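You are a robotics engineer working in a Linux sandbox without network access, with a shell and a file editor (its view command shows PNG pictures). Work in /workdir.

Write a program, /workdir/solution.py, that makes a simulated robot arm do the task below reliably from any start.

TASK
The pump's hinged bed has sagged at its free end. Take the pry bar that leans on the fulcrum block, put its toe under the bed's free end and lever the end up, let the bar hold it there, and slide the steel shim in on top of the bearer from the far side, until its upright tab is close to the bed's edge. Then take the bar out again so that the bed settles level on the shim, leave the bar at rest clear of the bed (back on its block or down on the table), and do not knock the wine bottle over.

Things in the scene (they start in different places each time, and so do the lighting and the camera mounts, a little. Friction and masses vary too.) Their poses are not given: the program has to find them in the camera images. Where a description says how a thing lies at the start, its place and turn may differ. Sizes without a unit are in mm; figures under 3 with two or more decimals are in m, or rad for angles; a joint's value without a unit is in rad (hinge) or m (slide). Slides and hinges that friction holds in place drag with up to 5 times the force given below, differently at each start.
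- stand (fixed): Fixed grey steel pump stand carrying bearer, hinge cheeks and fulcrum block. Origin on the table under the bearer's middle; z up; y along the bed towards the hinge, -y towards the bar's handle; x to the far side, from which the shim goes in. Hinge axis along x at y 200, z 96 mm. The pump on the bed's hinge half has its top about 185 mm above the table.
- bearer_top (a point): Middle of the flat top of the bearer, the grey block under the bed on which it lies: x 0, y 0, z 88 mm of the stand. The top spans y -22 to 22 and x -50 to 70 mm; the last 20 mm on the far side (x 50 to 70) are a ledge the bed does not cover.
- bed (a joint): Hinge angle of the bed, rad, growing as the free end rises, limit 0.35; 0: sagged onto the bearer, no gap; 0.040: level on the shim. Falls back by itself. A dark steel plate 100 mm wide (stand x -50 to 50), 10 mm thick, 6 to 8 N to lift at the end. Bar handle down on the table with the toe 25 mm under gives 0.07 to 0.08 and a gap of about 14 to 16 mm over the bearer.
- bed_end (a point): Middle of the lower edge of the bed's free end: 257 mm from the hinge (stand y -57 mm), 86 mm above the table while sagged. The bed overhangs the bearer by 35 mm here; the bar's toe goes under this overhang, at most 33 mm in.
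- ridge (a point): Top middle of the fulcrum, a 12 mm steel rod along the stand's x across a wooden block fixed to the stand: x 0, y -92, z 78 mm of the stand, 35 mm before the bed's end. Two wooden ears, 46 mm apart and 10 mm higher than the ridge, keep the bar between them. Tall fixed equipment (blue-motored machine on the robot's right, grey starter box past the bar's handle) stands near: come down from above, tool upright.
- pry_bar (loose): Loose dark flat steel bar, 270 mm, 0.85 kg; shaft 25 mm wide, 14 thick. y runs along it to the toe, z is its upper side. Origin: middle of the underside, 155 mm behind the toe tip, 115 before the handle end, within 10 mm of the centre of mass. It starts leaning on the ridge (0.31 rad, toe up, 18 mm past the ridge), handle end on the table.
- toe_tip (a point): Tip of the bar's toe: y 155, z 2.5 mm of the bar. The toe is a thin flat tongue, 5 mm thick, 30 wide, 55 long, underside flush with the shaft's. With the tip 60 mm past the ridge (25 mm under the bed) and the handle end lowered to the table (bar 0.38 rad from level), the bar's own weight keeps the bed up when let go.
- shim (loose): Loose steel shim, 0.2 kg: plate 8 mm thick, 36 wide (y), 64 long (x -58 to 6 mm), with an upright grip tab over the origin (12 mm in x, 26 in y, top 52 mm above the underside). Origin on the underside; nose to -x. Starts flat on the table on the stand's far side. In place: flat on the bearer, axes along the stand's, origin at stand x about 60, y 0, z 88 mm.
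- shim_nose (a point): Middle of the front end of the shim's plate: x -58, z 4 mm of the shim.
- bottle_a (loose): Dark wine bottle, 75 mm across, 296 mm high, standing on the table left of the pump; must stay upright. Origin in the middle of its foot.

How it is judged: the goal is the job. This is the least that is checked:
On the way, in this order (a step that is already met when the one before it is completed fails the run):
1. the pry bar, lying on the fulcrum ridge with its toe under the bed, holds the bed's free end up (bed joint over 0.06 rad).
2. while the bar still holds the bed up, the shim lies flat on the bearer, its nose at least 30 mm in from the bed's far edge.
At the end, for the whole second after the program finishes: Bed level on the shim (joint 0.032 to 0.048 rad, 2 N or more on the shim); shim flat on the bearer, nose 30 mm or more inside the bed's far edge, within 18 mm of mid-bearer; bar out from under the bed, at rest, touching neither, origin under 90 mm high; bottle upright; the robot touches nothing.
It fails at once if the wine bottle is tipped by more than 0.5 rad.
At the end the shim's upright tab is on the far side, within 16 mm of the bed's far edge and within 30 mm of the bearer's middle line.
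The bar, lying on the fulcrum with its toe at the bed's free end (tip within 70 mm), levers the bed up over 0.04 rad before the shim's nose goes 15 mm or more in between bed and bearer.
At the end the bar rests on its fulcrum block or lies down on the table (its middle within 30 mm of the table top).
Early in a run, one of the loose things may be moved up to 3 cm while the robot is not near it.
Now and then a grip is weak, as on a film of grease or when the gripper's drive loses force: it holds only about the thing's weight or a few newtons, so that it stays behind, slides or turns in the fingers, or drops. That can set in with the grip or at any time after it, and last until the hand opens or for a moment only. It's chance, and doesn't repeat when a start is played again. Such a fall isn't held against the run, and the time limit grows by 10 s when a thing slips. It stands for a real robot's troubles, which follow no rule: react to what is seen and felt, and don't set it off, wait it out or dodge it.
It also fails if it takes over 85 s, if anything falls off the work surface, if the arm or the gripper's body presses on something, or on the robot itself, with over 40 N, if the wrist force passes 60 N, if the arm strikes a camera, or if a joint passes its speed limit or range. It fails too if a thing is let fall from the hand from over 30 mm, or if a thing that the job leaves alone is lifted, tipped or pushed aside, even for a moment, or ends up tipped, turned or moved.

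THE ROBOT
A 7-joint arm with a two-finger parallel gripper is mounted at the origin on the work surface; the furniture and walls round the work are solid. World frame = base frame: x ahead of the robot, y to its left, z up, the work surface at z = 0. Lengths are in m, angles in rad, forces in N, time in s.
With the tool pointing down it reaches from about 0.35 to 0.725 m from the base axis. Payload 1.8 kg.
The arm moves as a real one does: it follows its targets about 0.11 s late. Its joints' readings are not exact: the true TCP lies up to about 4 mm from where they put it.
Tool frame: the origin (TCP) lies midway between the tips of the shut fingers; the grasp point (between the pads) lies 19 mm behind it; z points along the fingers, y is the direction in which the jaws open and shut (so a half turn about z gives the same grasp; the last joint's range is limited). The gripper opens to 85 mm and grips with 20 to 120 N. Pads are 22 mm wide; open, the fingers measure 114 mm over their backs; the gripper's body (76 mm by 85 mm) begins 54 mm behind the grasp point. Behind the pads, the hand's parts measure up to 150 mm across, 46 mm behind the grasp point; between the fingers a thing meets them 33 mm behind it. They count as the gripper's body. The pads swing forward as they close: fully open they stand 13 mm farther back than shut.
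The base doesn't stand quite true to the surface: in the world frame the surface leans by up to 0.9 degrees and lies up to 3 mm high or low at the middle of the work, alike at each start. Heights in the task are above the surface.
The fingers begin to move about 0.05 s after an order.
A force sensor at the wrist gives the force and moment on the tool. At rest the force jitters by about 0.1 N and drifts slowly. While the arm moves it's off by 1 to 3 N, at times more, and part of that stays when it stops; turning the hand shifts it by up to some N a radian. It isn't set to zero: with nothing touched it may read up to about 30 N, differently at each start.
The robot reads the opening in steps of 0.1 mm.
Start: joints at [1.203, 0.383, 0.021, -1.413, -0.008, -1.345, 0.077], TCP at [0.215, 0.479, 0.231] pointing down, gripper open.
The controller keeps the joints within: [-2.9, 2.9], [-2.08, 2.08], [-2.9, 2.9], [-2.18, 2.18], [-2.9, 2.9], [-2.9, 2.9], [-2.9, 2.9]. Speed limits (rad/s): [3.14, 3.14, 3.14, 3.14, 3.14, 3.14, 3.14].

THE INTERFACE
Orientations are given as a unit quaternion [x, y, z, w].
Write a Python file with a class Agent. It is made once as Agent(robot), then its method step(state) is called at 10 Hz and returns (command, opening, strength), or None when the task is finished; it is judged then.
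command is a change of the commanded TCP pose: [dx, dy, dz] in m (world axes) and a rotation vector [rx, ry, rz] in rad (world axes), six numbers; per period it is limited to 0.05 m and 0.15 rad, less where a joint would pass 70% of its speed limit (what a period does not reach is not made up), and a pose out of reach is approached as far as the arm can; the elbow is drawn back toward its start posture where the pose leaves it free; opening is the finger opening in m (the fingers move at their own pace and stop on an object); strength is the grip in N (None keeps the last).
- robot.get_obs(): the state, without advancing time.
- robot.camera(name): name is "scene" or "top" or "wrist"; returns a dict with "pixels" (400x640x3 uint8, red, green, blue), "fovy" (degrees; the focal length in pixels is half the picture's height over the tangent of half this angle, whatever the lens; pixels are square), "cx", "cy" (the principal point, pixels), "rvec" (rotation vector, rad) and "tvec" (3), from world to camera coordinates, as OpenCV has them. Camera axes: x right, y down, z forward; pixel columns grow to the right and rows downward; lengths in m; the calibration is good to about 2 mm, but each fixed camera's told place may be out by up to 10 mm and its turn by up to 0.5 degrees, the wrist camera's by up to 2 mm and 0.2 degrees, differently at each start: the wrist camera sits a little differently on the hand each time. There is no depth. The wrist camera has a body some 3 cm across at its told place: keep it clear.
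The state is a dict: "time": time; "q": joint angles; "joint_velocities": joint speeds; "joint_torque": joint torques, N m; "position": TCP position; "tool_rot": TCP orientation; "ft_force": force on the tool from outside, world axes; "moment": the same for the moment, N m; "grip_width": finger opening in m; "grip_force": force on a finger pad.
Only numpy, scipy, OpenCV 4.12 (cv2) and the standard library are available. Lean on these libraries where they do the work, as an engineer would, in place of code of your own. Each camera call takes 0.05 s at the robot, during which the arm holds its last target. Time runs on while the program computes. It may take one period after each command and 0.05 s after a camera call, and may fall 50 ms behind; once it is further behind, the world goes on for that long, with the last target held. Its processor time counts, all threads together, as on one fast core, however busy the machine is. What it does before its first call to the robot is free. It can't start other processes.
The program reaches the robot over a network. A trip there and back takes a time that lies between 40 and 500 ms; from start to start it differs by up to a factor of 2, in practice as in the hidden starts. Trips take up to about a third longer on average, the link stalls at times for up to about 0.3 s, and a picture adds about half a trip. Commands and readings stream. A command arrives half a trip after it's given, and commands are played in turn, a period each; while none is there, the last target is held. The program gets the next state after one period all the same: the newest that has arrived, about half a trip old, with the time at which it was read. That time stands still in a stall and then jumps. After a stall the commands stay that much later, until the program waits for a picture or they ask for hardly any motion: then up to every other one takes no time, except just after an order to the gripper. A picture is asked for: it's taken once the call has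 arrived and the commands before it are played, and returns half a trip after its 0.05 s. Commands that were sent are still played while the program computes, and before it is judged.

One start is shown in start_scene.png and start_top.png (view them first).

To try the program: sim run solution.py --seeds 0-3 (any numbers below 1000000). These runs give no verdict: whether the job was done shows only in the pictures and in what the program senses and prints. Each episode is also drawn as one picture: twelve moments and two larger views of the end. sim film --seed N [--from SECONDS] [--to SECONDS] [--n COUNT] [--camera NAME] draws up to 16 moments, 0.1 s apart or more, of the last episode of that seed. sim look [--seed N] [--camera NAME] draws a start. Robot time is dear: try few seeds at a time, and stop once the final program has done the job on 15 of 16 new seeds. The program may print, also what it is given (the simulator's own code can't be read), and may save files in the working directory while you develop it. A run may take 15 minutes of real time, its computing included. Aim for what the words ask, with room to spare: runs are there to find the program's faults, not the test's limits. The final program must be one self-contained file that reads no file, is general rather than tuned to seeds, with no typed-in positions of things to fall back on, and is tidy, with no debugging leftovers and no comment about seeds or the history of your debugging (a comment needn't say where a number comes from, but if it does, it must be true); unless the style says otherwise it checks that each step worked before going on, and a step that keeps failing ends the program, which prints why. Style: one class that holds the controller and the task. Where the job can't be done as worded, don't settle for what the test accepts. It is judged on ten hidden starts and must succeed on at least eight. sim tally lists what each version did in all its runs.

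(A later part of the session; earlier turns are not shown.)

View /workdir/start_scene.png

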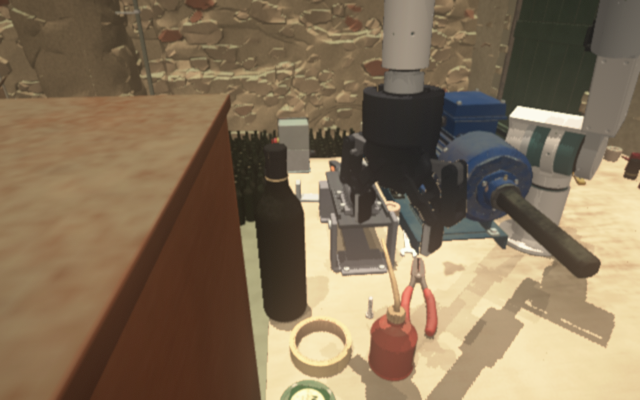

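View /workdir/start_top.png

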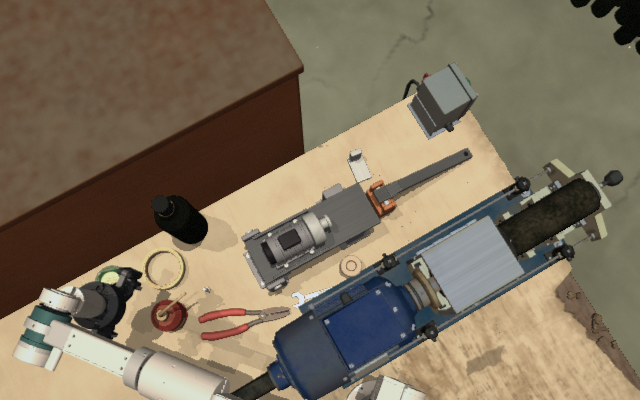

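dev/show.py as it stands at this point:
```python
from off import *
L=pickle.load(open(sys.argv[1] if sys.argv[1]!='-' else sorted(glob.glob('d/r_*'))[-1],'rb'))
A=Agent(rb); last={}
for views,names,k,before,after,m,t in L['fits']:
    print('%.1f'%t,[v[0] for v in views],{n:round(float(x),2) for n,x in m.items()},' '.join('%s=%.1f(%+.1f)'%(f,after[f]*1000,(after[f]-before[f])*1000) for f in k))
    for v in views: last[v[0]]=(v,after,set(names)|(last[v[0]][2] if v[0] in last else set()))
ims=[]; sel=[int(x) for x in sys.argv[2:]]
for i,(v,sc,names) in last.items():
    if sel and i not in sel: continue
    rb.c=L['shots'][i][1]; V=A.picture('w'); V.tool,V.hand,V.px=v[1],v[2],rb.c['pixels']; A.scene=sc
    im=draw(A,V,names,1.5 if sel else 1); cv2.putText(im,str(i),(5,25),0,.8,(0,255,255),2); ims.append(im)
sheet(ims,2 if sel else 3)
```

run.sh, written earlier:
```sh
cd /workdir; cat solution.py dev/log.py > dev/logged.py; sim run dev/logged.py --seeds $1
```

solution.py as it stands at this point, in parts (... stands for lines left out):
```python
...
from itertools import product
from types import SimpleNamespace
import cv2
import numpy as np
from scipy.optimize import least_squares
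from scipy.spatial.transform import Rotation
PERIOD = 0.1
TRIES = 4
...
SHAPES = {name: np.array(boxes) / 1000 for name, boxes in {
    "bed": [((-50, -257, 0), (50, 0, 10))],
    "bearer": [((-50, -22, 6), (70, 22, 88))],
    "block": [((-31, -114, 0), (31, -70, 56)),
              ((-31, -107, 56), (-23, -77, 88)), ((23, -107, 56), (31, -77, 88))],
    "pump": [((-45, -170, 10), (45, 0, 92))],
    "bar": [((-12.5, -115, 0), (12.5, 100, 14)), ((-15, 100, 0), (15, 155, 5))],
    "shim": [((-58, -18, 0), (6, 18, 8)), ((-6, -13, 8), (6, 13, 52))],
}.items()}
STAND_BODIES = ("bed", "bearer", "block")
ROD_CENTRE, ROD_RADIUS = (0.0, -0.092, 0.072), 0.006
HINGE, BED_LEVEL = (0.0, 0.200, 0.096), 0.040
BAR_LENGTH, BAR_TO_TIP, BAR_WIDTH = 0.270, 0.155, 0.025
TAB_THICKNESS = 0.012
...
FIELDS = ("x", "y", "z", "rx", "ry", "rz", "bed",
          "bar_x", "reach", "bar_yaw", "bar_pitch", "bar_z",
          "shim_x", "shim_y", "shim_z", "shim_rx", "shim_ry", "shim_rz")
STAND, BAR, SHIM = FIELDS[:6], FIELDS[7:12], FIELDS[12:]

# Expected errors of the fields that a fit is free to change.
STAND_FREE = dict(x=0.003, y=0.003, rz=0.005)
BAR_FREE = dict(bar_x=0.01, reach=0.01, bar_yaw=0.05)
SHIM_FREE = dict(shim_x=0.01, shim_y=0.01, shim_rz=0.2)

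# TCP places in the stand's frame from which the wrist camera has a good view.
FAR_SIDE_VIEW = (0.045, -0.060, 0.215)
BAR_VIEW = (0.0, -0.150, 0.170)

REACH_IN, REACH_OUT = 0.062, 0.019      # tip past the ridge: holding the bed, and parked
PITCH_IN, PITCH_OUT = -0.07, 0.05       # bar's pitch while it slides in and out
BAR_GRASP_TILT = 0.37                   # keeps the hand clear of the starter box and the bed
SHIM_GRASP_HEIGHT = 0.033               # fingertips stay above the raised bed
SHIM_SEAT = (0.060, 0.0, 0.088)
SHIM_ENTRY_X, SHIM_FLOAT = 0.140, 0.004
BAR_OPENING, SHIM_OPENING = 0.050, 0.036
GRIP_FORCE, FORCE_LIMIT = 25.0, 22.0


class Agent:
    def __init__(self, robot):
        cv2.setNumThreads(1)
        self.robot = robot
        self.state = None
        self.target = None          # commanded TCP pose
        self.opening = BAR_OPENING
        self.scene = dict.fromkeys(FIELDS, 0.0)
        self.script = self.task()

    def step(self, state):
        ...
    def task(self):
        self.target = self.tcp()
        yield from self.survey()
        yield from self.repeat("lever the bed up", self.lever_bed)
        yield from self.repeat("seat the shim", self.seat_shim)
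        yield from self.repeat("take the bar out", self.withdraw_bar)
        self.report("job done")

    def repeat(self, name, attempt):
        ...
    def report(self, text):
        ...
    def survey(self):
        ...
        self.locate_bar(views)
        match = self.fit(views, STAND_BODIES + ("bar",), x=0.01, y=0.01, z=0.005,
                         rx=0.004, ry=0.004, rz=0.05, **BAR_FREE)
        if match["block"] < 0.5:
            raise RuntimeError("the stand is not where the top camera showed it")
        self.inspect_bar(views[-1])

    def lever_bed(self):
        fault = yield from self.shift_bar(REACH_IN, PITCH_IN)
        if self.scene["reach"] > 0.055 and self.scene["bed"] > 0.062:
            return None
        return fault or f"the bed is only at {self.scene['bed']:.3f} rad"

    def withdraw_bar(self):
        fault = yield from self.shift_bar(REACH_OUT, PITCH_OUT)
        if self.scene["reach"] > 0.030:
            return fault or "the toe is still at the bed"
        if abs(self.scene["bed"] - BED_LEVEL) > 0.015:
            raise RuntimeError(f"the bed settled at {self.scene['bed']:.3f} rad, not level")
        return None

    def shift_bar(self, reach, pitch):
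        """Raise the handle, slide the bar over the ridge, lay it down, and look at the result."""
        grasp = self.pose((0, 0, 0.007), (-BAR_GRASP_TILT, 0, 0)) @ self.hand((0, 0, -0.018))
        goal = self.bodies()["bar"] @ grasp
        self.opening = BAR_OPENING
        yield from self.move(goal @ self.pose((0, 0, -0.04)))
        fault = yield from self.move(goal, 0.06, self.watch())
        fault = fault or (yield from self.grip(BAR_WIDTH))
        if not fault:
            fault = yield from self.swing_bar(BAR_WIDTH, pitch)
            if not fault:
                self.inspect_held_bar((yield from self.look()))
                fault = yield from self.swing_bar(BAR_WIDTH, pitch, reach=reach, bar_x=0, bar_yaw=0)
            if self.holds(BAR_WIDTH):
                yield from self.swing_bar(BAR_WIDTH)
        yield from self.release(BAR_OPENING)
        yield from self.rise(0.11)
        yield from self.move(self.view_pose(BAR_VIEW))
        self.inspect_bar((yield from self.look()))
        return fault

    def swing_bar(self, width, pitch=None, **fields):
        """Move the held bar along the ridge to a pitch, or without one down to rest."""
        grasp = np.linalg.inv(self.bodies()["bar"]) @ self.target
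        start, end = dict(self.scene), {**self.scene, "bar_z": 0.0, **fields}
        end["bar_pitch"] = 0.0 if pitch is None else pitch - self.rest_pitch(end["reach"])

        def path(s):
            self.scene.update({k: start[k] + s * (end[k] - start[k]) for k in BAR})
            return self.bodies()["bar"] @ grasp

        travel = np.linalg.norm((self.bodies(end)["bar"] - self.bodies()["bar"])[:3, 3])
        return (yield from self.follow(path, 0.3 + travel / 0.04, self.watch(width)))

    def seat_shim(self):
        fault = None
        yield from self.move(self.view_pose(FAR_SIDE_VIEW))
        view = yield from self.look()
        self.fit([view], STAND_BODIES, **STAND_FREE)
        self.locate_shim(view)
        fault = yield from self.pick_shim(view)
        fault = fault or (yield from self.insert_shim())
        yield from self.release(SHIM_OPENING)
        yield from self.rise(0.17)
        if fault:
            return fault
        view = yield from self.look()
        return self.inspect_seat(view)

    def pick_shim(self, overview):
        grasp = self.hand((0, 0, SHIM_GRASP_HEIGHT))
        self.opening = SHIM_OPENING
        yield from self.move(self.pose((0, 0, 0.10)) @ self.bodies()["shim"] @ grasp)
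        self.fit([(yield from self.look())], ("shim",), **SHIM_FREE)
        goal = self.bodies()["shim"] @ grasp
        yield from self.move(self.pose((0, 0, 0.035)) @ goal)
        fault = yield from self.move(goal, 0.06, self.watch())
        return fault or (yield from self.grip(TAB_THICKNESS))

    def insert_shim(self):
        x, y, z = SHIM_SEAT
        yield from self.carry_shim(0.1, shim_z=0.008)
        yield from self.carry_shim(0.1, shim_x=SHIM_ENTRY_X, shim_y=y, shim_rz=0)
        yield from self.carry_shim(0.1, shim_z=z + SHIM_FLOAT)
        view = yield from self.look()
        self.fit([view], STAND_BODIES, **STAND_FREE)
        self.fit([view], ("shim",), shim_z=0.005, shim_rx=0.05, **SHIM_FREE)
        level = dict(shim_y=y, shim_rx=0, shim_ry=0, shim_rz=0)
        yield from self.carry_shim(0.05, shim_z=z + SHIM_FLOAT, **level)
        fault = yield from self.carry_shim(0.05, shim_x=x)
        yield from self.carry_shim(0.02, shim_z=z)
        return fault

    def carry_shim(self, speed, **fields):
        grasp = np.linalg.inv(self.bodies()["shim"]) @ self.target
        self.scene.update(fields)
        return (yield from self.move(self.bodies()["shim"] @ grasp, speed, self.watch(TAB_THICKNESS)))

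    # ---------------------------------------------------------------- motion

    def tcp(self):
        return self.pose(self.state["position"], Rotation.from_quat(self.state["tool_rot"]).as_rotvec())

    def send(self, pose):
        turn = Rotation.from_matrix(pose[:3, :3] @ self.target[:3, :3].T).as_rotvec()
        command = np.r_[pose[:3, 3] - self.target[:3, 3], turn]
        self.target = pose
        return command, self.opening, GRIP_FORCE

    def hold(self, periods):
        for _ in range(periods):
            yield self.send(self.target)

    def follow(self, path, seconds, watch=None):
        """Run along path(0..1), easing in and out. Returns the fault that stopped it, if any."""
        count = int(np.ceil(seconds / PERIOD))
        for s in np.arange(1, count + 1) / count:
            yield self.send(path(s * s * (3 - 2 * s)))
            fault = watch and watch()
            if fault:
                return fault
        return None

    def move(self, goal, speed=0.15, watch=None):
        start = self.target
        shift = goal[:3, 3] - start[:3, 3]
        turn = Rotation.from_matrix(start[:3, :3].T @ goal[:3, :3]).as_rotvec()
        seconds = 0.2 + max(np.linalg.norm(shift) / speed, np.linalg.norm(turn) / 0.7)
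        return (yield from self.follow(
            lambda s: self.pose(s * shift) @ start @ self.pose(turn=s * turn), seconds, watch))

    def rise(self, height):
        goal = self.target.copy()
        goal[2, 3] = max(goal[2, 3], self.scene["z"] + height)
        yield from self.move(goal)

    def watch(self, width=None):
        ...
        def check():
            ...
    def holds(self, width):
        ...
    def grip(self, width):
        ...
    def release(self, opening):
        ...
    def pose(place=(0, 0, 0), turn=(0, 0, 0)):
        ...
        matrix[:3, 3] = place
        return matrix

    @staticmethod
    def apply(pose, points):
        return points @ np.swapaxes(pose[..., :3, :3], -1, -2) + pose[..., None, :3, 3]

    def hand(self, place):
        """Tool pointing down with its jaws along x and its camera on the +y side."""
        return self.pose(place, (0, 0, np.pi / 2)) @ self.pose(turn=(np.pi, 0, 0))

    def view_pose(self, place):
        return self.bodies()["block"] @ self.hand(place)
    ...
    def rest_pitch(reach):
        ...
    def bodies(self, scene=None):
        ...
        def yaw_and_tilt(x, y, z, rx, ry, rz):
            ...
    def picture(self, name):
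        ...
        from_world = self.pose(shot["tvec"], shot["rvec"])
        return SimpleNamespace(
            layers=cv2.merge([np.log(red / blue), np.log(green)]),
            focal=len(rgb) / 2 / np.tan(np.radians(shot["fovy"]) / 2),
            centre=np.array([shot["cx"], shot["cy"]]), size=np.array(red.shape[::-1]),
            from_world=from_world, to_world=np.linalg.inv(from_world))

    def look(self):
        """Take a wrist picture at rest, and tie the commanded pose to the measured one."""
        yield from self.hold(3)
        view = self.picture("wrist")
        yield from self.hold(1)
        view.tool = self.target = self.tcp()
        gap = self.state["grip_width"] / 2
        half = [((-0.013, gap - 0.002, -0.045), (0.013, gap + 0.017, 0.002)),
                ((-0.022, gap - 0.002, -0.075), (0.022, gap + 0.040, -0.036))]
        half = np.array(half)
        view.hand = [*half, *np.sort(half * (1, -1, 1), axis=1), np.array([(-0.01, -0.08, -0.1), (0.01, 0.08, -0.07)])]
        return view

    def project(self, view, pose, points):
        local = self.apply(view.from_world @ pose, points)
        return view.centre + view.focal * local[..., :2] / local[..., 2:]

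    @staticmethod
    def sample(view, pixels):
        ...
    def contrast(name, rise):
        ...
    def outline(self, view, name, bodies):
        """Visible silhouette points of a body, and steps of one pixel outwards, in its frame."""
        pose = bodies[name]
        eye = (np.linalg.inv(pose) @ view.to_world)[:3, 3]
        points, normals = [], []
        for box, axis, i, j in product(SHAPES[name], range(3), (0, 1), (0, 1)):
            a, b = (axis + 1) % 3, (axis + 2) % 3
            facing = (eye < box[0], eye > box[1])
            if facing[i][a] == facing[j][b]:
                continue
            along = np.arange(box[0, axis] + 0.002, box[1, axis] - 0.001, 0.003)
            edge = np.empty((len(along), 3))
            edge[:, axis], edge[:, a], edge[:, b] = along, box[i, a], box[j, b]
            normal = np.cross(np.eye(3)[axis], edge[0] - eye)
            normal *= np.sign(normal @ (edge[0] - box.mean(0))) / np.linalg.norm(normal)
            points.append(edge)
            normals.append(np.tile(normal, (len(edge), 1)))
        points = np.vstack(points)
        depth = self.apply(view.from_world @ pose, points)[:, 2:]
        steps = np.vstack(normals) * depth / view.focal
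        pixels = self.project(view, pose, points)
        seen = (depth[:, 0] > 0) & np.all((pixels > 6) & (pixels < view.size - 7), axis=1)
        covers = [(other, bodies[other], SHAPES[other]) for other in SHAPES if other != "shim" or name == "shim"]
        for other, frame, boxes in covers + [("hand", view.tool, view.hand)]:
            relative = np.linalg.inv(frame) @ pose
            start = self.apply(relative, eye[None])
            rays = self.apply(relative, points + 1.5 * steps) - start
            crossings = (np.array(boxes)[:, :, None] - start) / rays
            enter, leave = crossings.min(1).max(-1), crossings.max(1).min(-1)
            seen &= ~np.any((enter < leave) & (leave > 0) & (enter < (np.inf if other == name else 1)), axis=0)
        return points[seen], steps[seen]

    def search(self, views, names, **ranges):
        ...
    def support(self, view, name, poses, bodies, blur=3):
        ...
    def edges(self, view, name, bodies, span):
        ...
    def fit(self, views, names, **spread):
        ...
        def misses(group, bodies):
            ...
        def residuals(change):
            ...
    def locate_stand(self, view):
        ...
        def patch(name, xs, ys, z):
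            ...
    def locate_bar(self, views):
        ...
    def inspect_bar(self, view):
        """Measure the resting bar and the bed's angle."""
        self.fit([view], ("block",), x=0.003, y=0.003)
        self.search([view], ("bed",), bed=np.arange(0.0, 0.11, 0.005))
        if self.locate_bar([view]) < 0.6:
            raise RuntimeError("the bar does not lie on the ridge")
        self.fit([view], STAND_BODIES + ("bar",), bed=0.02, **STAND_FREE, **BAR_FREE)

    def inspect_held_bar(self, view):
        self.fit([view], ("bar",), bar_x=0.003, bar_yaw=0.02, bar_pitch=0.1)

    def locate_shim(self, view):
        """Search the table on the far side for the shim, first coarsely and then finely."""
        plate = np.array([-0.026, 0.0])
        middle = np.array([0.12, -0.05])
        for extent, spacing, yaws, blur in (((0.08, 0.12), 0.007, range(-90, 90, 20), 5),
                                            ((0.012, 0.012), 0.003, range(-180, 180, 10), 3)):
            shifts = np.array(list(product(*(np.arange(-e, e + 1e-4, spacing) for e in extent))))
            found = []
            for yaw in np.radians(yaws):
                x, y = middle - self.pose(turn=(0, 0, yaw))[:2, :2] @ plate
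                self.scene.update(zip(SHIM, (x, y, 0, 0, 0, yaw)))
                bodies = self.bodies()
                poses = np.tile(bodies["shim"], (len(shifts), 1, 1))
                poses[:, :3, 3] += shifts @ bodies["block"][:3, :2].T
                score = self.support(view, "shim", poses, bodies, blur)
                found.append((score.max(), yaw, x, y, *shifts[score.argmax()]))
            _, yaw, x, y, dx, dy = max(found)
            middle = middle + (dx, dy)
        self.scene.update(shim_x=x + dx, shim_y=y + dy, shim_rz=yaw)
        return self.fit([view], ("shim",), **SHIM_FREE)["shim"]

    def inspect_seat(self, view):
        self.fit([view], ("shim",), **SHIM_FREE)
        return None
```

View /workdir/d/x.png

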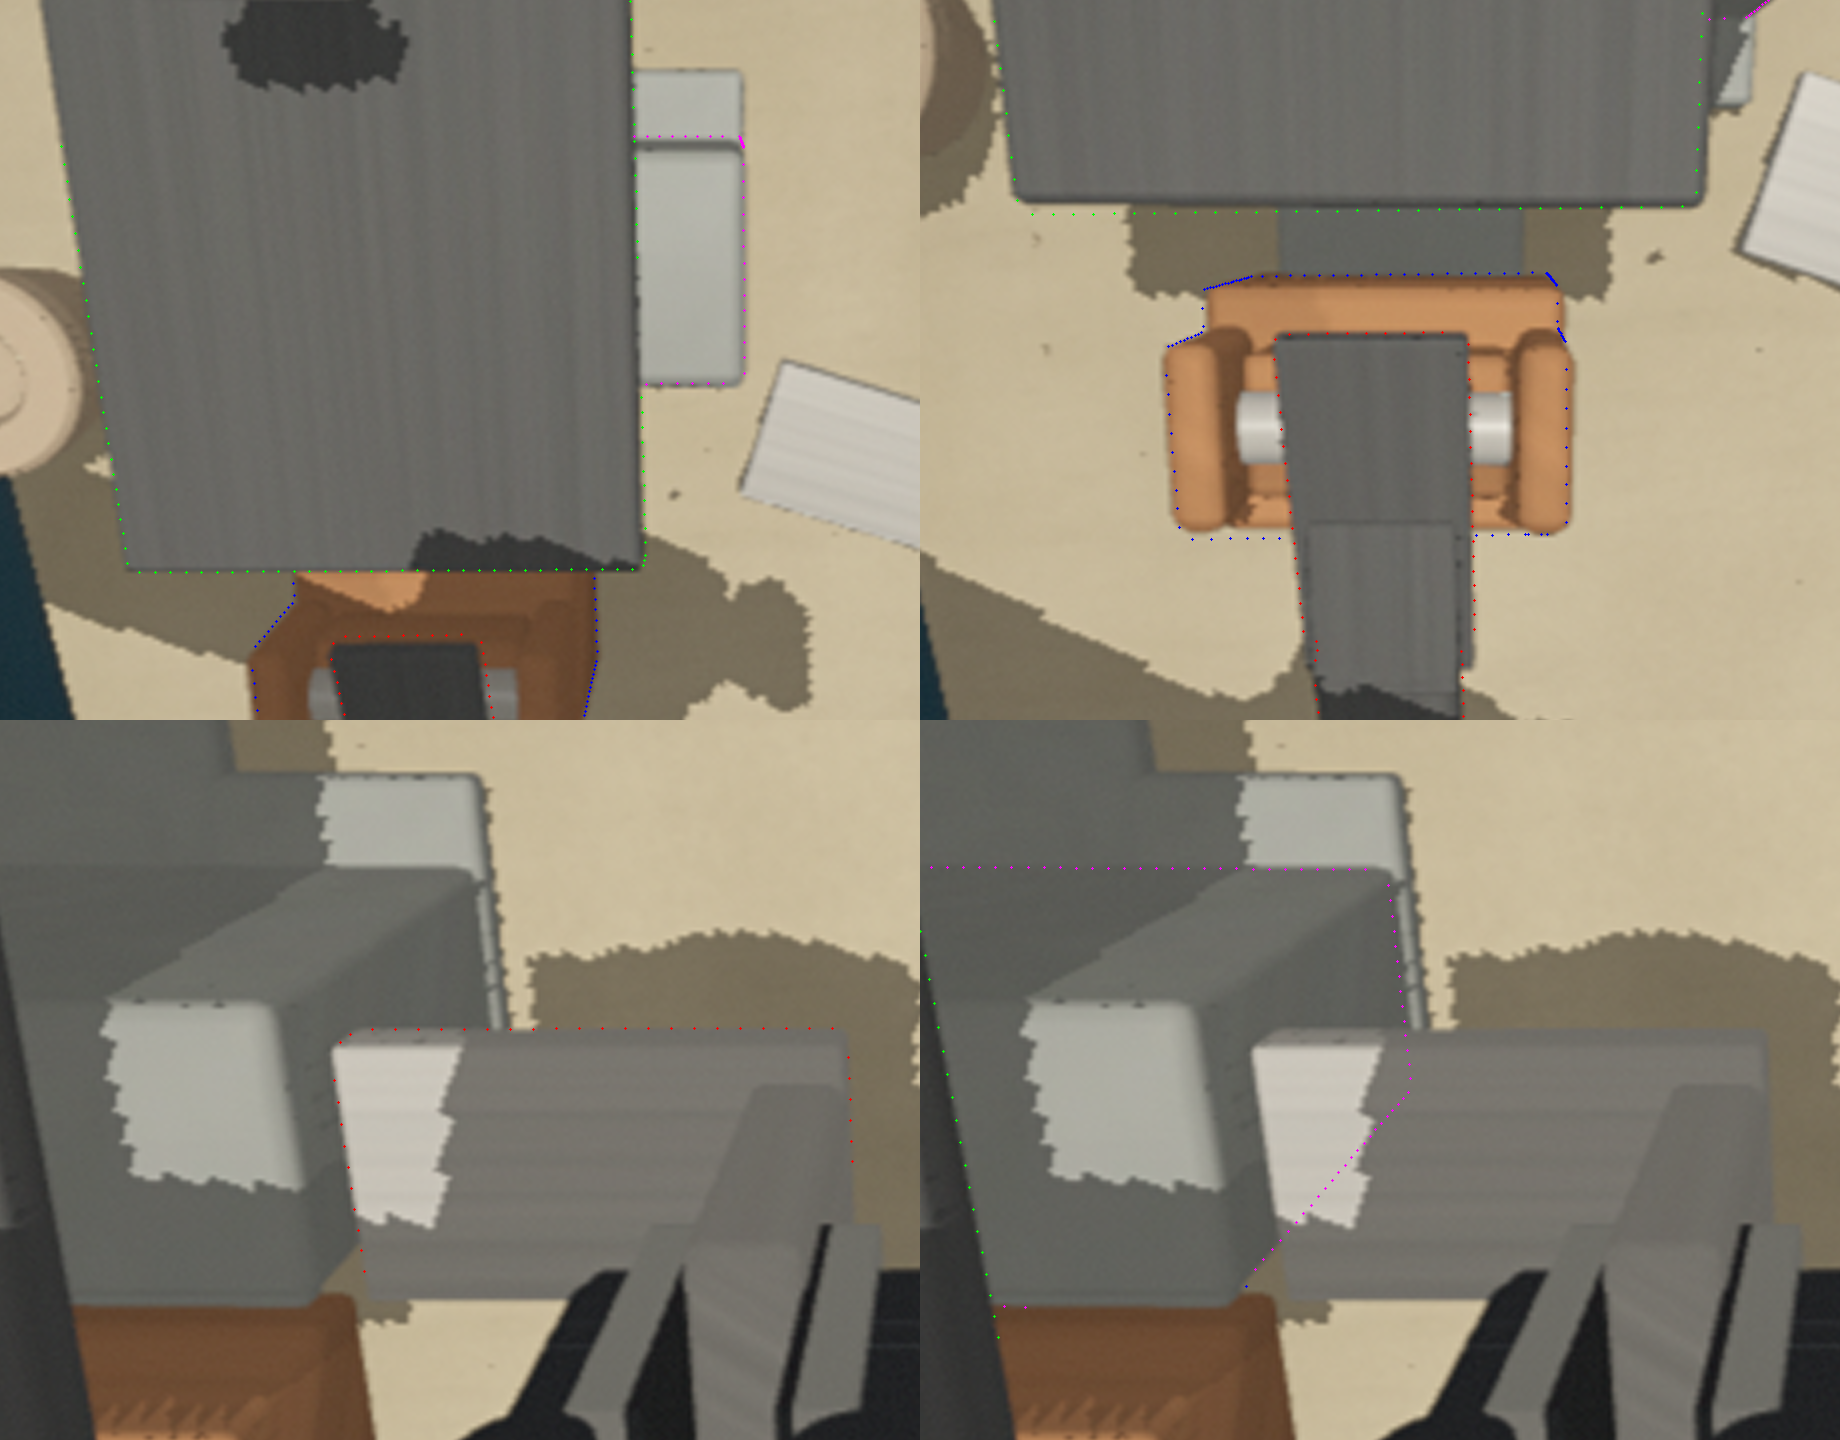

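```bash
cd /workdir; python3 - <<'E'
s=open('solution.py').read()
def sub(a,b,new):
    global s
    i=s.index(a); j=s.index(b,i); s=s[:i]+new+s[j:]
def rep(a,b):
    global s
    assert a in s,a
    s=s.replace(a,b)
sub('# TCP places in','class Agent','''# TCP places in the stand's frame from which the wrist camera has a good view.
FAR_SIDE_VIEW = (0.045, -0.060, 0.215)
BAR_VIEW = (0.0, -0.150, 0.170)
SEAT_VIEW = (0.100, -0.020, 0.175)

REACH_IN, REACH_OUT = 0.060, 0.019      # tip past the ridge: holding the bed, and parked
PITCH_IN, PITCH_OUT = -0.08, 0.04       # bar's pitch while it slides in and out
BAR_GRASP_TILT = 0.37                   # keeps the hand clear of the starter box and the bed
SHIM_GRASP_HEIGHT = 0.033               # fingertips stay above the raised bed
BEARER_TOP = 0.088
SHIM_CLEAR_X, SHIM_LEDGE_X, SHIM_SEAT_X = 0.135, 0.115, 0.060   # nose off the bearer, on its ledge, home
BAR_OPENING, SHIM_OPENING = 0.050, 0.036
GRIP_FORCE, TOUCH_FORCE, FORCE_LIMIT = 40.0, 2.5, 20.0


''')
rep("        self.opening = BAR_OPENING\n        self.scene =","        self.rests = 0              # how often it has been compared with the measured pose\n        self.opening = BAR_OPENING\n        self.scene =")
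rep('''        yield from self.repeat("take the bar out"''','''        yield from self.view_bar()
        yield from self.repeat("take the bar out"''')
sub('    def lever_bed','    # ---------------------------------------------------------------- motion','''    def lever_bed(self):
        fault = yield from self.shift_bar(REACH_IN, PITCH_IN)
        if self.scene["reach"] > 0.056 and self.scene["bed"] > 0.06:
            return None
        return fault or f"the bed is only at {self.scene['bed']:.3f} rad"

    def withdraw_bar(self):
        fault = yield from self.shift_bar(REACH_OUT, PITCH_OUT)
        if self.scene["reach"] > 0.029:
            return fault or "the toe is still at the bed"
        if abs(self.scene["bed"] - BED_LEVEL) > 0.025:
            raise RuntimeError(f"the bed settled at {self.scene['bed']:.3f} rad, not level")
        return None

    def view_bar(self):
        yield from self.move(self.view_pose(BAR_VIEW))
        self.inspect_bar((yield from self.look()))

    def shift_bar(self, reach, pitch):
        """Raise the handle, slide the bar over the ridge, lay it down, and look at the result."""
        grasp = self.pose((0, 0, 0.007), (-BAR_GRASP_TILT, 0, 0)) @ self.hand((0, 0, -0.018))
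        goal = self.bodies()["bar"] @ grasp
        start = self.scene["reach"]
        yield from self.move(goal @ self.pose((0, 0, -0.04)))
        fault = yield from self.move(goal, 0.05, self.watch())
        fault = fault or (yield from self.grip(BAR_WIDTH))
        if not fault:
            fault = yield from self.swing_bar(pitch, bar_z=-0.001)
            fault = fault or self.inspect_held_bar((yield from self.look(holding=True)))
            if not fault:
                fault = yield from self.swing_bar(pitch, reach=reach, bar_x=0, bar_yaw=0)
                if fault and self.holds(BAR_WIDTH):
                    yield from self.swing_bar(pitch, guarded=False, reach=start)
            if self.holds(BAR_WIDTH):
                yield from self.swing_bar(None, bar_z=0)
        yield from self.release(BAR_OPENING)
        yield from self.rise(0.11)
        yield from self.view_bar()
        return fault

    def swing_bar(self, pitch, guarded=True, **fields):
        """Move the held bar on the ridge to a pitch or, for None, down to rest."""
        grasp = np.linalg.inv(self.bodies()["bar"]) @ self.target
        start, end = dict(self.scene), {**self.scene, **fields}
        end["bar_pitch"] = 0.0 if pitch is None else pitch - self.rest_pitch(end["reach"])

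        def path(s):
            self.scene.update({k: start[k] + s * (end[k] - start[k]) for k in BAR})
            return self.bodies()["bar"] @ grasp

        travel = np.linalg.norm((self.bodies(end)["bar"] - self.bodies()["bar"])[:3, 3])
        return (yield from self.follow(path, 0.3 + travel / 0.03, guarded and self.watch(BAR_WIDTH)))

    def seat_shim(self):
        fault = None
        if not self.holds(TAB_THICKNESS):
            fault = yield from self.pick_shim()
        if not fault and self.scene["shim_x"] > SHIM_LEDGE_X:
            fault = yield from self.land_shim()
        fault = fault or (yield from self.slide_shim())
        if fault and self.holds(TAB_THICKNESS) and self.scene["shim_z"] > 0.02:
            yield from self.carry_shim(0.05, guarded=False, shim_x=SHIM_CLEAR_X)
            if self.holds(TAB_THICKNESS):
                return fault
        yield from self.release(SHIM_OPENING)
        yield from self.rise(SEAT_VIEW[2])
        yield from self.move(self.view_pose(SEAT_VIEW))
        misplaced = self.inspect_seat((yield from self.look()))
        return misplaced and (fault or misplaced)

    def pick_shim(self):
        """Grip the tab; take a shim that lies on the table up to the bearer's height."""
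        grasp = self.hand((0, 0, SHIM_GRASP_HEIGHT))
        self.opening = SHIM_OPENING
        on_table = self.scene["shim_z"] == 0
        if on_table:
            yield from self.move(self.view_pose(FAR_SIDE_VIEW))
            self.locate_shim((yield from self.look()))
            yield from self.move(self.pose((0, 0, 0.11)) @ self.bodies()["shim"] @ grasp)
            if self.fit([(yield from self.look())], ("shim",), **SHIM_FREE)["shim"] < 0.7:
                return "the shim is not where it was seen"
        goal = self.bodies()["shim"] @ grasp
        yield from self.move(self.pose((0, 0, 0.035)) @ goal)
        fault = yield from self.move(goal, 0.05, self.watch())
        fault = fault or (yield from self.grip(TAB_THICKNESS))
        if on_table:
            for fields in (dict(shim_z=0.012), dict(shim_x=SHIM_CLEAR_X), dict(shim_y=0, shim_rz=0),
                           dict(shim_z=BEARER_TOP + 0.008)):
                fault = fault or (yield from self.carry_shim(0.08, **fields))
        return fault

    def land_shim(self):
        """Bring the shim's nose over the ledge and lower it until it is felt to touch."""
        fault = self.inspect_held_shim((yield from self.look(holding=True)))
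        for fields in (dict(shim_y=0, shim_z=BEARER_TOP + 0.008, shim_rx=0, shim_rz=0), dict(shim_x=SHIM_LEDGE_X)):
            fault = fault or (yield from self.carry_shim(0.05, **fields))
        if fault:
            return fault
        yield from self.hold(4)
        top, loads = self.target, []
        for depth in np.arange(0.0006, 0.02, 0.0006):
            yield self.send(self.pose((0, 0, -depth)) @ top)
            loads.append(self.state["ft_force"][2])
            if not self.holds(TAB_THICKNESS):
                return "it slipped from the fingers"
            if len(loads) > 4 and loads[-1] > np.median(loads[2:]) + TOUCH_FORCE:
                yield self.send(self.pose((0, 0, self.state["position"][2] + 0.002 - top[2, 3])) @ top)
                self.scene["shim_z"] = BEARER_TOP + 0.002
                return None
        yield from self.move(top)
        return "the ledge was not felt"

    def slide_shim(self):
        fault = yield from self.carry_shim(0.035, shim_x=SHIM_SEAT_X, shim_y=0, shim_ry=0, shim_rz=0)
        return fault or (yield from self.carry_shim(0.02, shim_z=BEARER_TOP))

    def carry_shim(self, speed, guarded=True, **fields):
        grasp = np.linalg.inv(self.bodies()["shim"]) @ self.target
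        goal = self.bodies({**self.scene, **fields})["shim"] @ grasp
        fault = yield from self.move(goal, speed, guarded and self.watch(TAB_THICKNESS))
        reached = np.linalg.inv(self.bodies()["block"]) @ self.target @ np.linalg.inv(grasp)
        yaw, ry, rx = Rotation.from_matrix(reached[:3, :3]).as_euler("ZYX")
        self.scene.update(zip(SHIM, (*reached[:3, 3], rx, ry, yaw)))
        return fault

''')
sub('    def look(self)','    def project','''    def look(self, holding=False):
        """Take a wrist picture at rest. With an empty hand, also learn the arm's steady offset."""
        yield from self.hold(5 if holding else 4)
        view = self.picture("wrist")
        yield from self.hold(1)
        view.tool = self.tcp()
        if not holding:
            self.rests += 1
            self.target = self.between(self.target, view.tool, 1 / self.rests)
        inner = self.state["grip_width"] / 2 - 0.001
        finger = np.array([((-0.012, inner, -0.05), (0.012, inner + 0.016, 0.001)),
                           ((-0.02, inner, -0.075), (0.02, inner + 0.04, -0.048))])
        palm = np.array([((-0.01, -0.08, -0.1), (0.01, 0.08, -0.07))])
        view.hand = np.vstack([finger, np.sort(finger * (1, -1, 1), axis=1), palm])
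        return view

''')
sub('    def move(self, goal','    def rise','''    def move(self, goal, speed=0.15, watch=None):
        start = self.target
        distance = np.linalg.norm(goal[:3, 3] - start[:3, 3])
        angle = Rotation.from_matrix(start[:3, :3].T @ goal[:3, :3]).magnitude()
        seconds = 0.2 + max(distance / speed, angle / 0.7)
        return (yield from self.follow(lambda s: self.between(start, goal, s), seconds, watch))

''')
rep('''    def hand(self, place):''','''    def between(self, start, goal, share):
        turn = Rotation.from_matrix(start[:3, :3].T @ goal[:3, :3]).as_rotvec()
        return self.pose(share * (goal[:3, 3] - start[:3, 3])) @ start @ self.pose(turn=share * turn)

    def hand(self, place):''')
sub('    def inspect_held_bar','    def locate_shim','''    def inspect_held_bar(self, view):
        """Check that the bar came up with the hand."""
        planned = dict(self.scene)
        self.search([view], ("bar",), bar_x=planned["bar_x"] + np.linspace(-0.005, 0.005, 11),
                    bar_pitch=planned["bar_pitch"] + np.arange(-0.06, 0.25, 0.02))
        self.fit([view], ("bar",), bar_x=0.003, bar_yaw=0.02, bar_pitch=0.05)
        sag = self.scene["bar_pitch"] - planned["bar_pitch"]
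        self.scene = planned
        return None

    def inspect_held_shim(self, view):
        """Measure how the shim sits in the fingers, against the bed's edge in the same picture."""
        if not self.holds(TAB_THICKNESS):
            return "it slipped from the fingers"
        self.fit([view], STAND_BODIES, x=0.001, y=0.001)
        self.search([view], ("shim",), shim_z=self.scene["shim_z"] + np.arange(-0.021, 0.004, 0.003),
                    shim_x=self.scene["shim_x"] + np.linspace(-0.006, 0.006, 5),
                    shim_y=self.scene["shim_y"] + np.linspace(-0.012, 0.012, 9))
        match = self.fit([view], ("shim",), shim_z=0.005, shim_rx=0.05, **SHIM_FREE)["shim"]
        return None if match > 0.4 else "the shim is not seen in the fingers"

''')
rep('''        plate = np.array([-0.026, 0.0])''','''        self.fit([view], STAND_BODIES, **STAND_FREE)
        plate = np.array([-0.026, 0.0])''')
rep('''        return self.fit([view], ("shim",), **SHIM_FREE)["shim"]

''','''        if self.fit([view], ("shim",), **SHIM_FREE)["shim"] < 0.6:
            raise RuntimeError("the shim is not seen lying flat on the table")

''')
s=s[:s.index('    def inspect_seat')]+'''    def inspect_seat(self, view):
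        """Look for the shim on the bearer. If it is not there, it is taken to be on the table."""
        self.fit([view], STAND_BODIES, x=0.002, y=0.002)
        self.scene.update(zip(SHIM, (SHIM_SEAT_X, 0, BEARER_TOP, 0, 0, 0)))
        self.search([view], ("shim",), shim_x=np.arange(0.056, 0.1, 0.002), shim_y=np.linspace(-0.016, 0.016, 17))
        if self.fit([view], ("shim",), **SHIM_FREE)["shim"] < 0.5:
            self.scene["shim_z"] = 0
            return "the shim is not on the bearer"
        if self.scene["shim_x"] > SHIM_SEAT_X + 0.005 or abs(self.scene["shim_y"]) > 0.01:
            return "the shim is not home"
        return None
'''
rep('if other != "shim" or name == "shim"]','if other != "shim" or name == "shim" or self.scene["shim_z"] > 0]')
open('solution.py','w').write(s)
E
sh dev/run.sh 1-3; for f in $(ls d/r_* | tail -3); do python3 dev/show.py $f; echo; done
```

View /workdir/d/x.png

```text
seed 1: ran (50.42 s, 0.19 s of it while the program computed)
  peaks (forces smoothed over 0.04 s; joint_speed as a share of its limit): {'wrist_N': 8.49, 'joint_speed': 0.54}
  printed:
    /workdir/d/r_1799218218515.pkl
     17.5 s  lever the bed up: ok
     34.9 s  seat the shim: ok
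     49.1 s  take the bar out: ok
     49.1 s  job done
seed 2: ran (38.1 s, 0.31 s of it while the program computed)
  peaks (forces smoothed over 0.04 s; joint_speed as a share of its limit): {'wrist_N': 8.37, 'joint_speed': 0.46}
  printed:
    /workdir/d/r_1799218218528.pkl
     18.3 s  lever the bed up: ok
     35.3 s  seat the shim: the shim is not on the bearer
    Stopped at 36.7 s: the shim is not seen lying flat on the table
seed 3: ran (50.52 s, 0.21 s of it while the program computed)
  peaks (forces smoothed over 0.04 s; joint_speed as a share of its limit): {'wrist_N': 8.59, 'joint_speed': 0.49}
  printed:
    /workdir/d/r_1799218218204.pkl
     18.2 s  lever the bed up: ok
     35.5 s  seat the shim: ok
     49.1 s  take the bar out: ok
     49.1 s  job done
seed 1 drawn, picture: /workdir/pics/film_18_1.png
seed 2 drawn, picture: /workdir/pics/film_18_2.png
seed 3 drawn, picture: /workdir/pics/film_18_3.png
3 run
6.1 [1, 2] {'bed': 0.72, 'bearer': 0.63, 'block': 0.84} x=430.8(+0.5) y=78.6(-0.1) z=-4.1(-4.1) rz=511.8(-11.8)
6.1 [1, 2] {'bar': 0.75} bar_x=-0.3(-0.3) reach=20.5(+0.5) bar_yaw=-12.3(+2.7)
6.1 [1, 2] {'bed': 0.75, 'bearer': 0.53, 'block': 0.84, 'bar': 0.76} x=430.7(-0.1) y=78.0(-0.6) z=-3.7(+0.5) rx=-13.4(-13.4) ry=6.8(+6.8) rz=513.3(+1.5) bar_x=-0.5(-0.1) reach=19.9(-0.6) bar_yaw=-9.8(+2.4)
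6.1 [2] {'block': 0.83} x=430.7(+0.0) y=78.0(-0.0)
6.1 [2] {'bar': 0.93} bar_x=-0.4(-0.4) reach=20.0(-0.0) bar_yaw=-8.9(+6.1)
6.1 [2] {'bed': 0.38, 'bearer': 0.88, 'block': 0.83, 'bar': 0.93} bed=-20.7(-30.7) x=428.9(-1.8) y=77.5(-0.6) rz=530.2(+16.9) bar_x=-0.1(+0.3) reach=19.6(-0.4) bar_yaw=-25.8(-16.9)
11.8 [3] {'bar': 0.9} bar_x=0.1(+0.2) bar_yaw=-40.0(-14.2) bar_pitch=-360.3(+35.2)
18.2 [4] {'block': 0.56} x=430.0(+1.1) y=78.3(+0.9)
18.2 [4] {'bar': 0.75} bar_x=-3.3(-0.3) reach=61.4(-0.6) bar_yaw=9.1(-5.9)
18.2 [4] {'bed': 0.71, 'bearer': 0.88, 'block': 0.61, 'bar': 0.75} bed=80.6(+5.6) x=429.7(-0.3) y=78.4(+0.0) rz=532.4(+2.2) bar_x=-3.3(+0.0) reach=61.2(-0.1) bar_yaw=6.8(-2.2)
19.8 [5] {'bed': 0.9, 'bearer': 0.85, 'block': 0.81} x=430.7(+1.0) y=78.0(-0.4) rz=513.0(-19.4)
19.8 [5] {'shim': 0.88} shim_x=137.4(-1.6) shim_y=-128.9(-0.9) shim_rz=14.9(+14.9)
21.7 [6] {'shim': 1.0} shim_x=136.7(-0.7) shim_y=-127.4(+1.5) shim_rz=16.6(+1.7)
28.5 [7] {'bed': 0.94, 'bearer': 0.18, 'block': 0.4} x=429.9(-0.8) y=73.6(-4.3)
28.5 [7] {'shim': 0.65} shim_z=98.6(+2.6) shim_rx=15.1(+15.1) shim_x=138.4(+0.4) shim_y=4.6(+1.6) shim_rz=-1.3(-1.3)
35.5 [8] {'bed': 0.85, 'bearer': 0.21, 'block': 0.87} x=429.8(-0.0) y=76.6(+3.0)
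35.5 [8] {'shim': 0.76} shim_x=56.8(-1.2) shim_y=-3.2(+0.8) shim_rz=20.7(+20.7)
37.6 [9] {'block': 0.68} x=430.9(+1.0) y=78.4(+1.8)
37.6 [9] {'bar': 0.87} bar_x=-2.2(+0.8) reach=62.8(+10.8) bar_yaw=32.7(-12.3)
37.6 [9] {'bed': 0.7, 'bearer': 0.9, 'block': 0.66, 'bar': 0.88} bed=82.4(-2.6) x=429.8(-1.0) y=78.6(+0.2) rz=527.7(+14.7) bar_x=-2.9(-0.7) reach=93.4(+30.6) bar_yaw=3.5(-29.2)
41.9 [10] {'bar': 0.74} bar_x=-4.8(+0.1) bar_yaw=1.7(-1.9) bar_pitch=-387.8(+5.9)
49.1 [11] {'block': 0.72} x=430.2(+0.3) y=78.3(-0.3)
49.1 [11] {'bar': 0.64} bar_x=4.3(+1.3) reach=8.7(-1.3) bar_yaw=-22.4(-7.4)
49.1 [11] {'bed': 0.73, 'bearer': 0.82, 'block': 0.69, 'bar': 0.63} bed=42.3(-7.7) x=429.8(-0.4) y=78.3(+0.1) rz=531.3(+3.6) bar_x=4.3(-0.1) reach=8.5(-0.3) bar_yaw=-25.9(-3.6)

5.7 [1, 2] {'bed': 0.7, 'bearer': 0.62, 'block': 0.77} x=398.3(+0.8) y=145.6(-0.8) z=-4.5(-4.5) rz=583.4(-10.0)
5.7 [1, 2] {'bar': 0.75} bar_x=-1.0(-1.0) reach=20.2(+0.2) bar_yaw=-7.6(+7.4)
5.7 [1, 2] {'bed': 0.68, 'bearer': 0.62, 'block': 0.87, 'bar': 0.74} x=398.3(+0.0) y=144.4(-1.3) z=-4.7(-0.2) rx=-16.3(-16.3) ry=9.2(+9.2) rz=585.8(+2.4) bar_x=-1.0(-0.1) reach=20.0(-0.2) bar_yaw=-2.3(+5.3)
5.7 [2] {'block': 0.87} x=398.5(+0.1) y=144.3(-0.0)
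5.7 [2] {'bar': 0.87} bar_x=-1.0(-1.0) reach=20.2(-1.8) bar_yaw=-2.8(+12.2)
5.7 [2] {'bed': 0.54, 'bearer': 0.75, 'block': 0.85, 'bar': 0.87} bed=-11.8(-11.8) x=397.0(-1.4) y=143.9(-0.4) rz=603.4(+17.6) bar_x=-1.1(-0.2) reach=19.7(-0.5) bar_yaw=-20.3(-17.5)
11.4 [3] {'bar': 0.89} bar_x=-1.4(+0.8) bar_yaw=-36.6(-16.3) bar_pitch=-350.4(+25.2)
17.5 [4] {'block': 0.59} x=396.9(-0.1) y=144.8(+0.9)
17.5 [4] {'bar': 0.87} bar_x=-3.3(-0.3) reach=64.2(+0.2) bar_yaw=15.6(+0.6)
17.5 [4] {'bed': 0.5, 'bearer': 0.9, 'block': 0.64, 'bar': 0.87} bed=84.7(+9.7) x=397.2(+0.3) y=145.0(+0.3) rz=597.6(-5.8) bar_x=-3.1(+0.1) reach=64.2(-0.0) bar_yaw=21.4(+5.8)
19.2 [5] {'bed': 0.79, 'bearer': 0.84, 'block': 0.81} x=398.3(+1.1) y=144.5(-0.5) rz=579.6(-18.0)
19.2 [5] {'shim': 0.89} shim_x=131.3(-0.7) shim_y=-134.7(+3.3) shim_rz=46.9(+46.9)
21.0 [6] {'shim': 1.0} shim_x=130.3(-0.9) shim_y=-133.8(+0.9) shim_rz=26.2(-20.7)
27.8 [7] {'bed': 0.94, 'bearer': 0.39, 'block': 0.4} x=397.6(-0.7) y=140.3(-4.2)
27.8 [7] {'shim': 0.61} shim_z=98.4(+2.4) shim_rx=14.6(+14.6) shim_x=136.3(+1.3) shim_y=4.0(+1.0) shim_rz=-4.7(-4.7)
34.9 [8] {'bed': 0.88, 'bearer': 0.43, 'block': 0.88} x=397.6(+0.1) y=143.4(+3.1)
34.9 [8] {'shim': 0.57} shim_x=55.7(-2.3) shim_y=-3.5(+0.5) shim_rz=71.3(+71.3)
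36.8 [9] {'block': 0.72} x=398.5(+0.8) y=145.0(+1.6)
36.8 [9] {'bar': 0.84} bar_x=-2.3(+0.7) reach=104.8(+40.8) bar_yaw=17.9(-27.1)
36.8 [9] {'bed': 0.61, 'bearer': 0.9, 'block': 0.65, 'bar': 0.86} bed=83.7(-11.3) x=397.0(-1.4) y=145.0(+0.0) rz=598.1(+18.5) bar_x=-3.2(-0.9) reach=105.3(+0.6) bar_yaw=3.3(-14.6)
41.3 [10] {'bar': 0.79} bar_x=-7.1(+0.1) bar_yaw=2.9(-0.5) bar_pitch=-411.1(-2.4)
49.1 [11] {'block': 0.74} x=397.3(+0.3) y=144.8(-0.3)
49.1 [11] {'bar': 0.63} bar_x=3.0(-0.0) reach=8.8(-1.2) bar_yaw=-21.8(+8.2)
49.1 [11] {'bed': 0.69, 'bearer': 0.94, 'block': 0.71, 'bar': 0.63} bed=39.2(-5.8) x=397.1(-0.2) y=144.7(-0.1) rz=599.0(+1.0) bar_x=3.1(+0.1) reach=8.7(-0.1) bar_yaw=-22.8(-1.0)

6.3 [1, 2] {'bed': 0.92, 'bearer': 0.69, 'block': 0.6} x=455.2(+2.2) y=98.5(-0.5) z=-3.5(-3.5) rz=429.7(-24.1)
6.3 [1, 2] {'bar': 0.74} bar_x=2.5(-0.5) reach=19.3(+1.3) bar_yaw=-23.6(+6.4)
6.3 [1, 2] {'bed': 0.9, 'bearer': 0.61, 'block': 0.83, 'bar': 0.75} x=454.2(-1.0) y=96.5(-2.1) z=-4.8(-1.3) rx=-14.7(-14.7) ry=19.5(+19.5) rz=435.0(+5.3) bar_x=2.2(-0.2) reach=19.5(+0.2) bar_yaw=-20.0(+3.5)
6.3 [2] {'block': 0.81} x=454.0(-0.2) y=96.2(-0.3)
6.3 [2] {'bar': 0.95} bar_x=2.6(-0.4) reach=19.8(-0.2) bar_yaw=-21.3(+8.7)
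6.3 [2] {'bed': 0.73, 'bearer': 0.94, 'block': 0.82, 'bar': 0.95} bed=-4.9(-4.9) x=453.5(-0.5) y=96.4(+0.2) rz=443.3(+8.3) bar_x=2.2(-0.4) reach=19.3(-0.5) bar_yaw=-29.5(-8.2)
12.1 [3] {'bar': 0.9} bar_x=2.2(-0.0) bar_yaw=-37.5(-8.0) bar_pitch=-359.6(+15.5)
18.3 [4] {'block': 0.67} x=453.7(+0.1) y=97.1(+0.7)
18.3 [4] {'bar': 0.81} bar_x=-1.5(+1.5) reach=60.3(+0.3) bar_yaw=-0.3(-15.3)
18.3 [4] {'bed': 0.56, 'bearer': 0.8, 'block': 0.71, 'bar': 0.81} bed=85.6(+10.6) x=454.3(+0.6) y=97.3(+0.2) rz=435.1(-8.2) bar_x=-1.5(+0.1) reach=60.3(-0.0) bar_yaw=7.9(+8.2)
20.0 [5] {'bed': 0.58, 'bearer': 0.75, 'block': 0.84} x=455.1(+0.8) y=97.3(-0.0) rz=420.4(-14.7)
20.0 [5] {'shim': 1.0} shim_x=122.5(+0.9) shim_y=-87.5(-1.0) shim_rz=-205.9(-31.4)
21.7 [6] {'shim': 0.97} shim_x=121.0(-1.6) shim_y=-87.2(+0.3) shim_rz=-213.4(-7.5)
28.1 [7] {'bed': 0.0, 'bearer': 0.72, 'block': 0.0} x=457.1(+2.0) y=94.1(-3.1)
28.1 [7] {'shim': 0.76} shim_z=99.7(+3.7) shim_rx=4.8(+4.8) shim_x=134.9(-0.1) shim_y=4.9(+1.9) shim_rz=-8.9(-8.9)
35.3 [8] {'bed': 0.51, 'bearer': 0.48, 'block': 0.44} x=454.8(-2.3) y=97.3(+3.2)
35.3 [8] {'shim': 0.42} shim_x=71.2(-0.8) shim_y=6.0(-0.0) shim_rz=273.1(+273.1)
36.7 [9] {'bed': 0.58, 'bearer': 0.73, 'block': 0.78} x=455.2(+0.3) y=97.0(-0.3) rz=422.6(+2.2)
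36.7 [9] {'shim': 0.24} shim_x=183.9(-7.6) shim_y=-32.5(+0.4) shim_rz=-339.8(+9.3)
```

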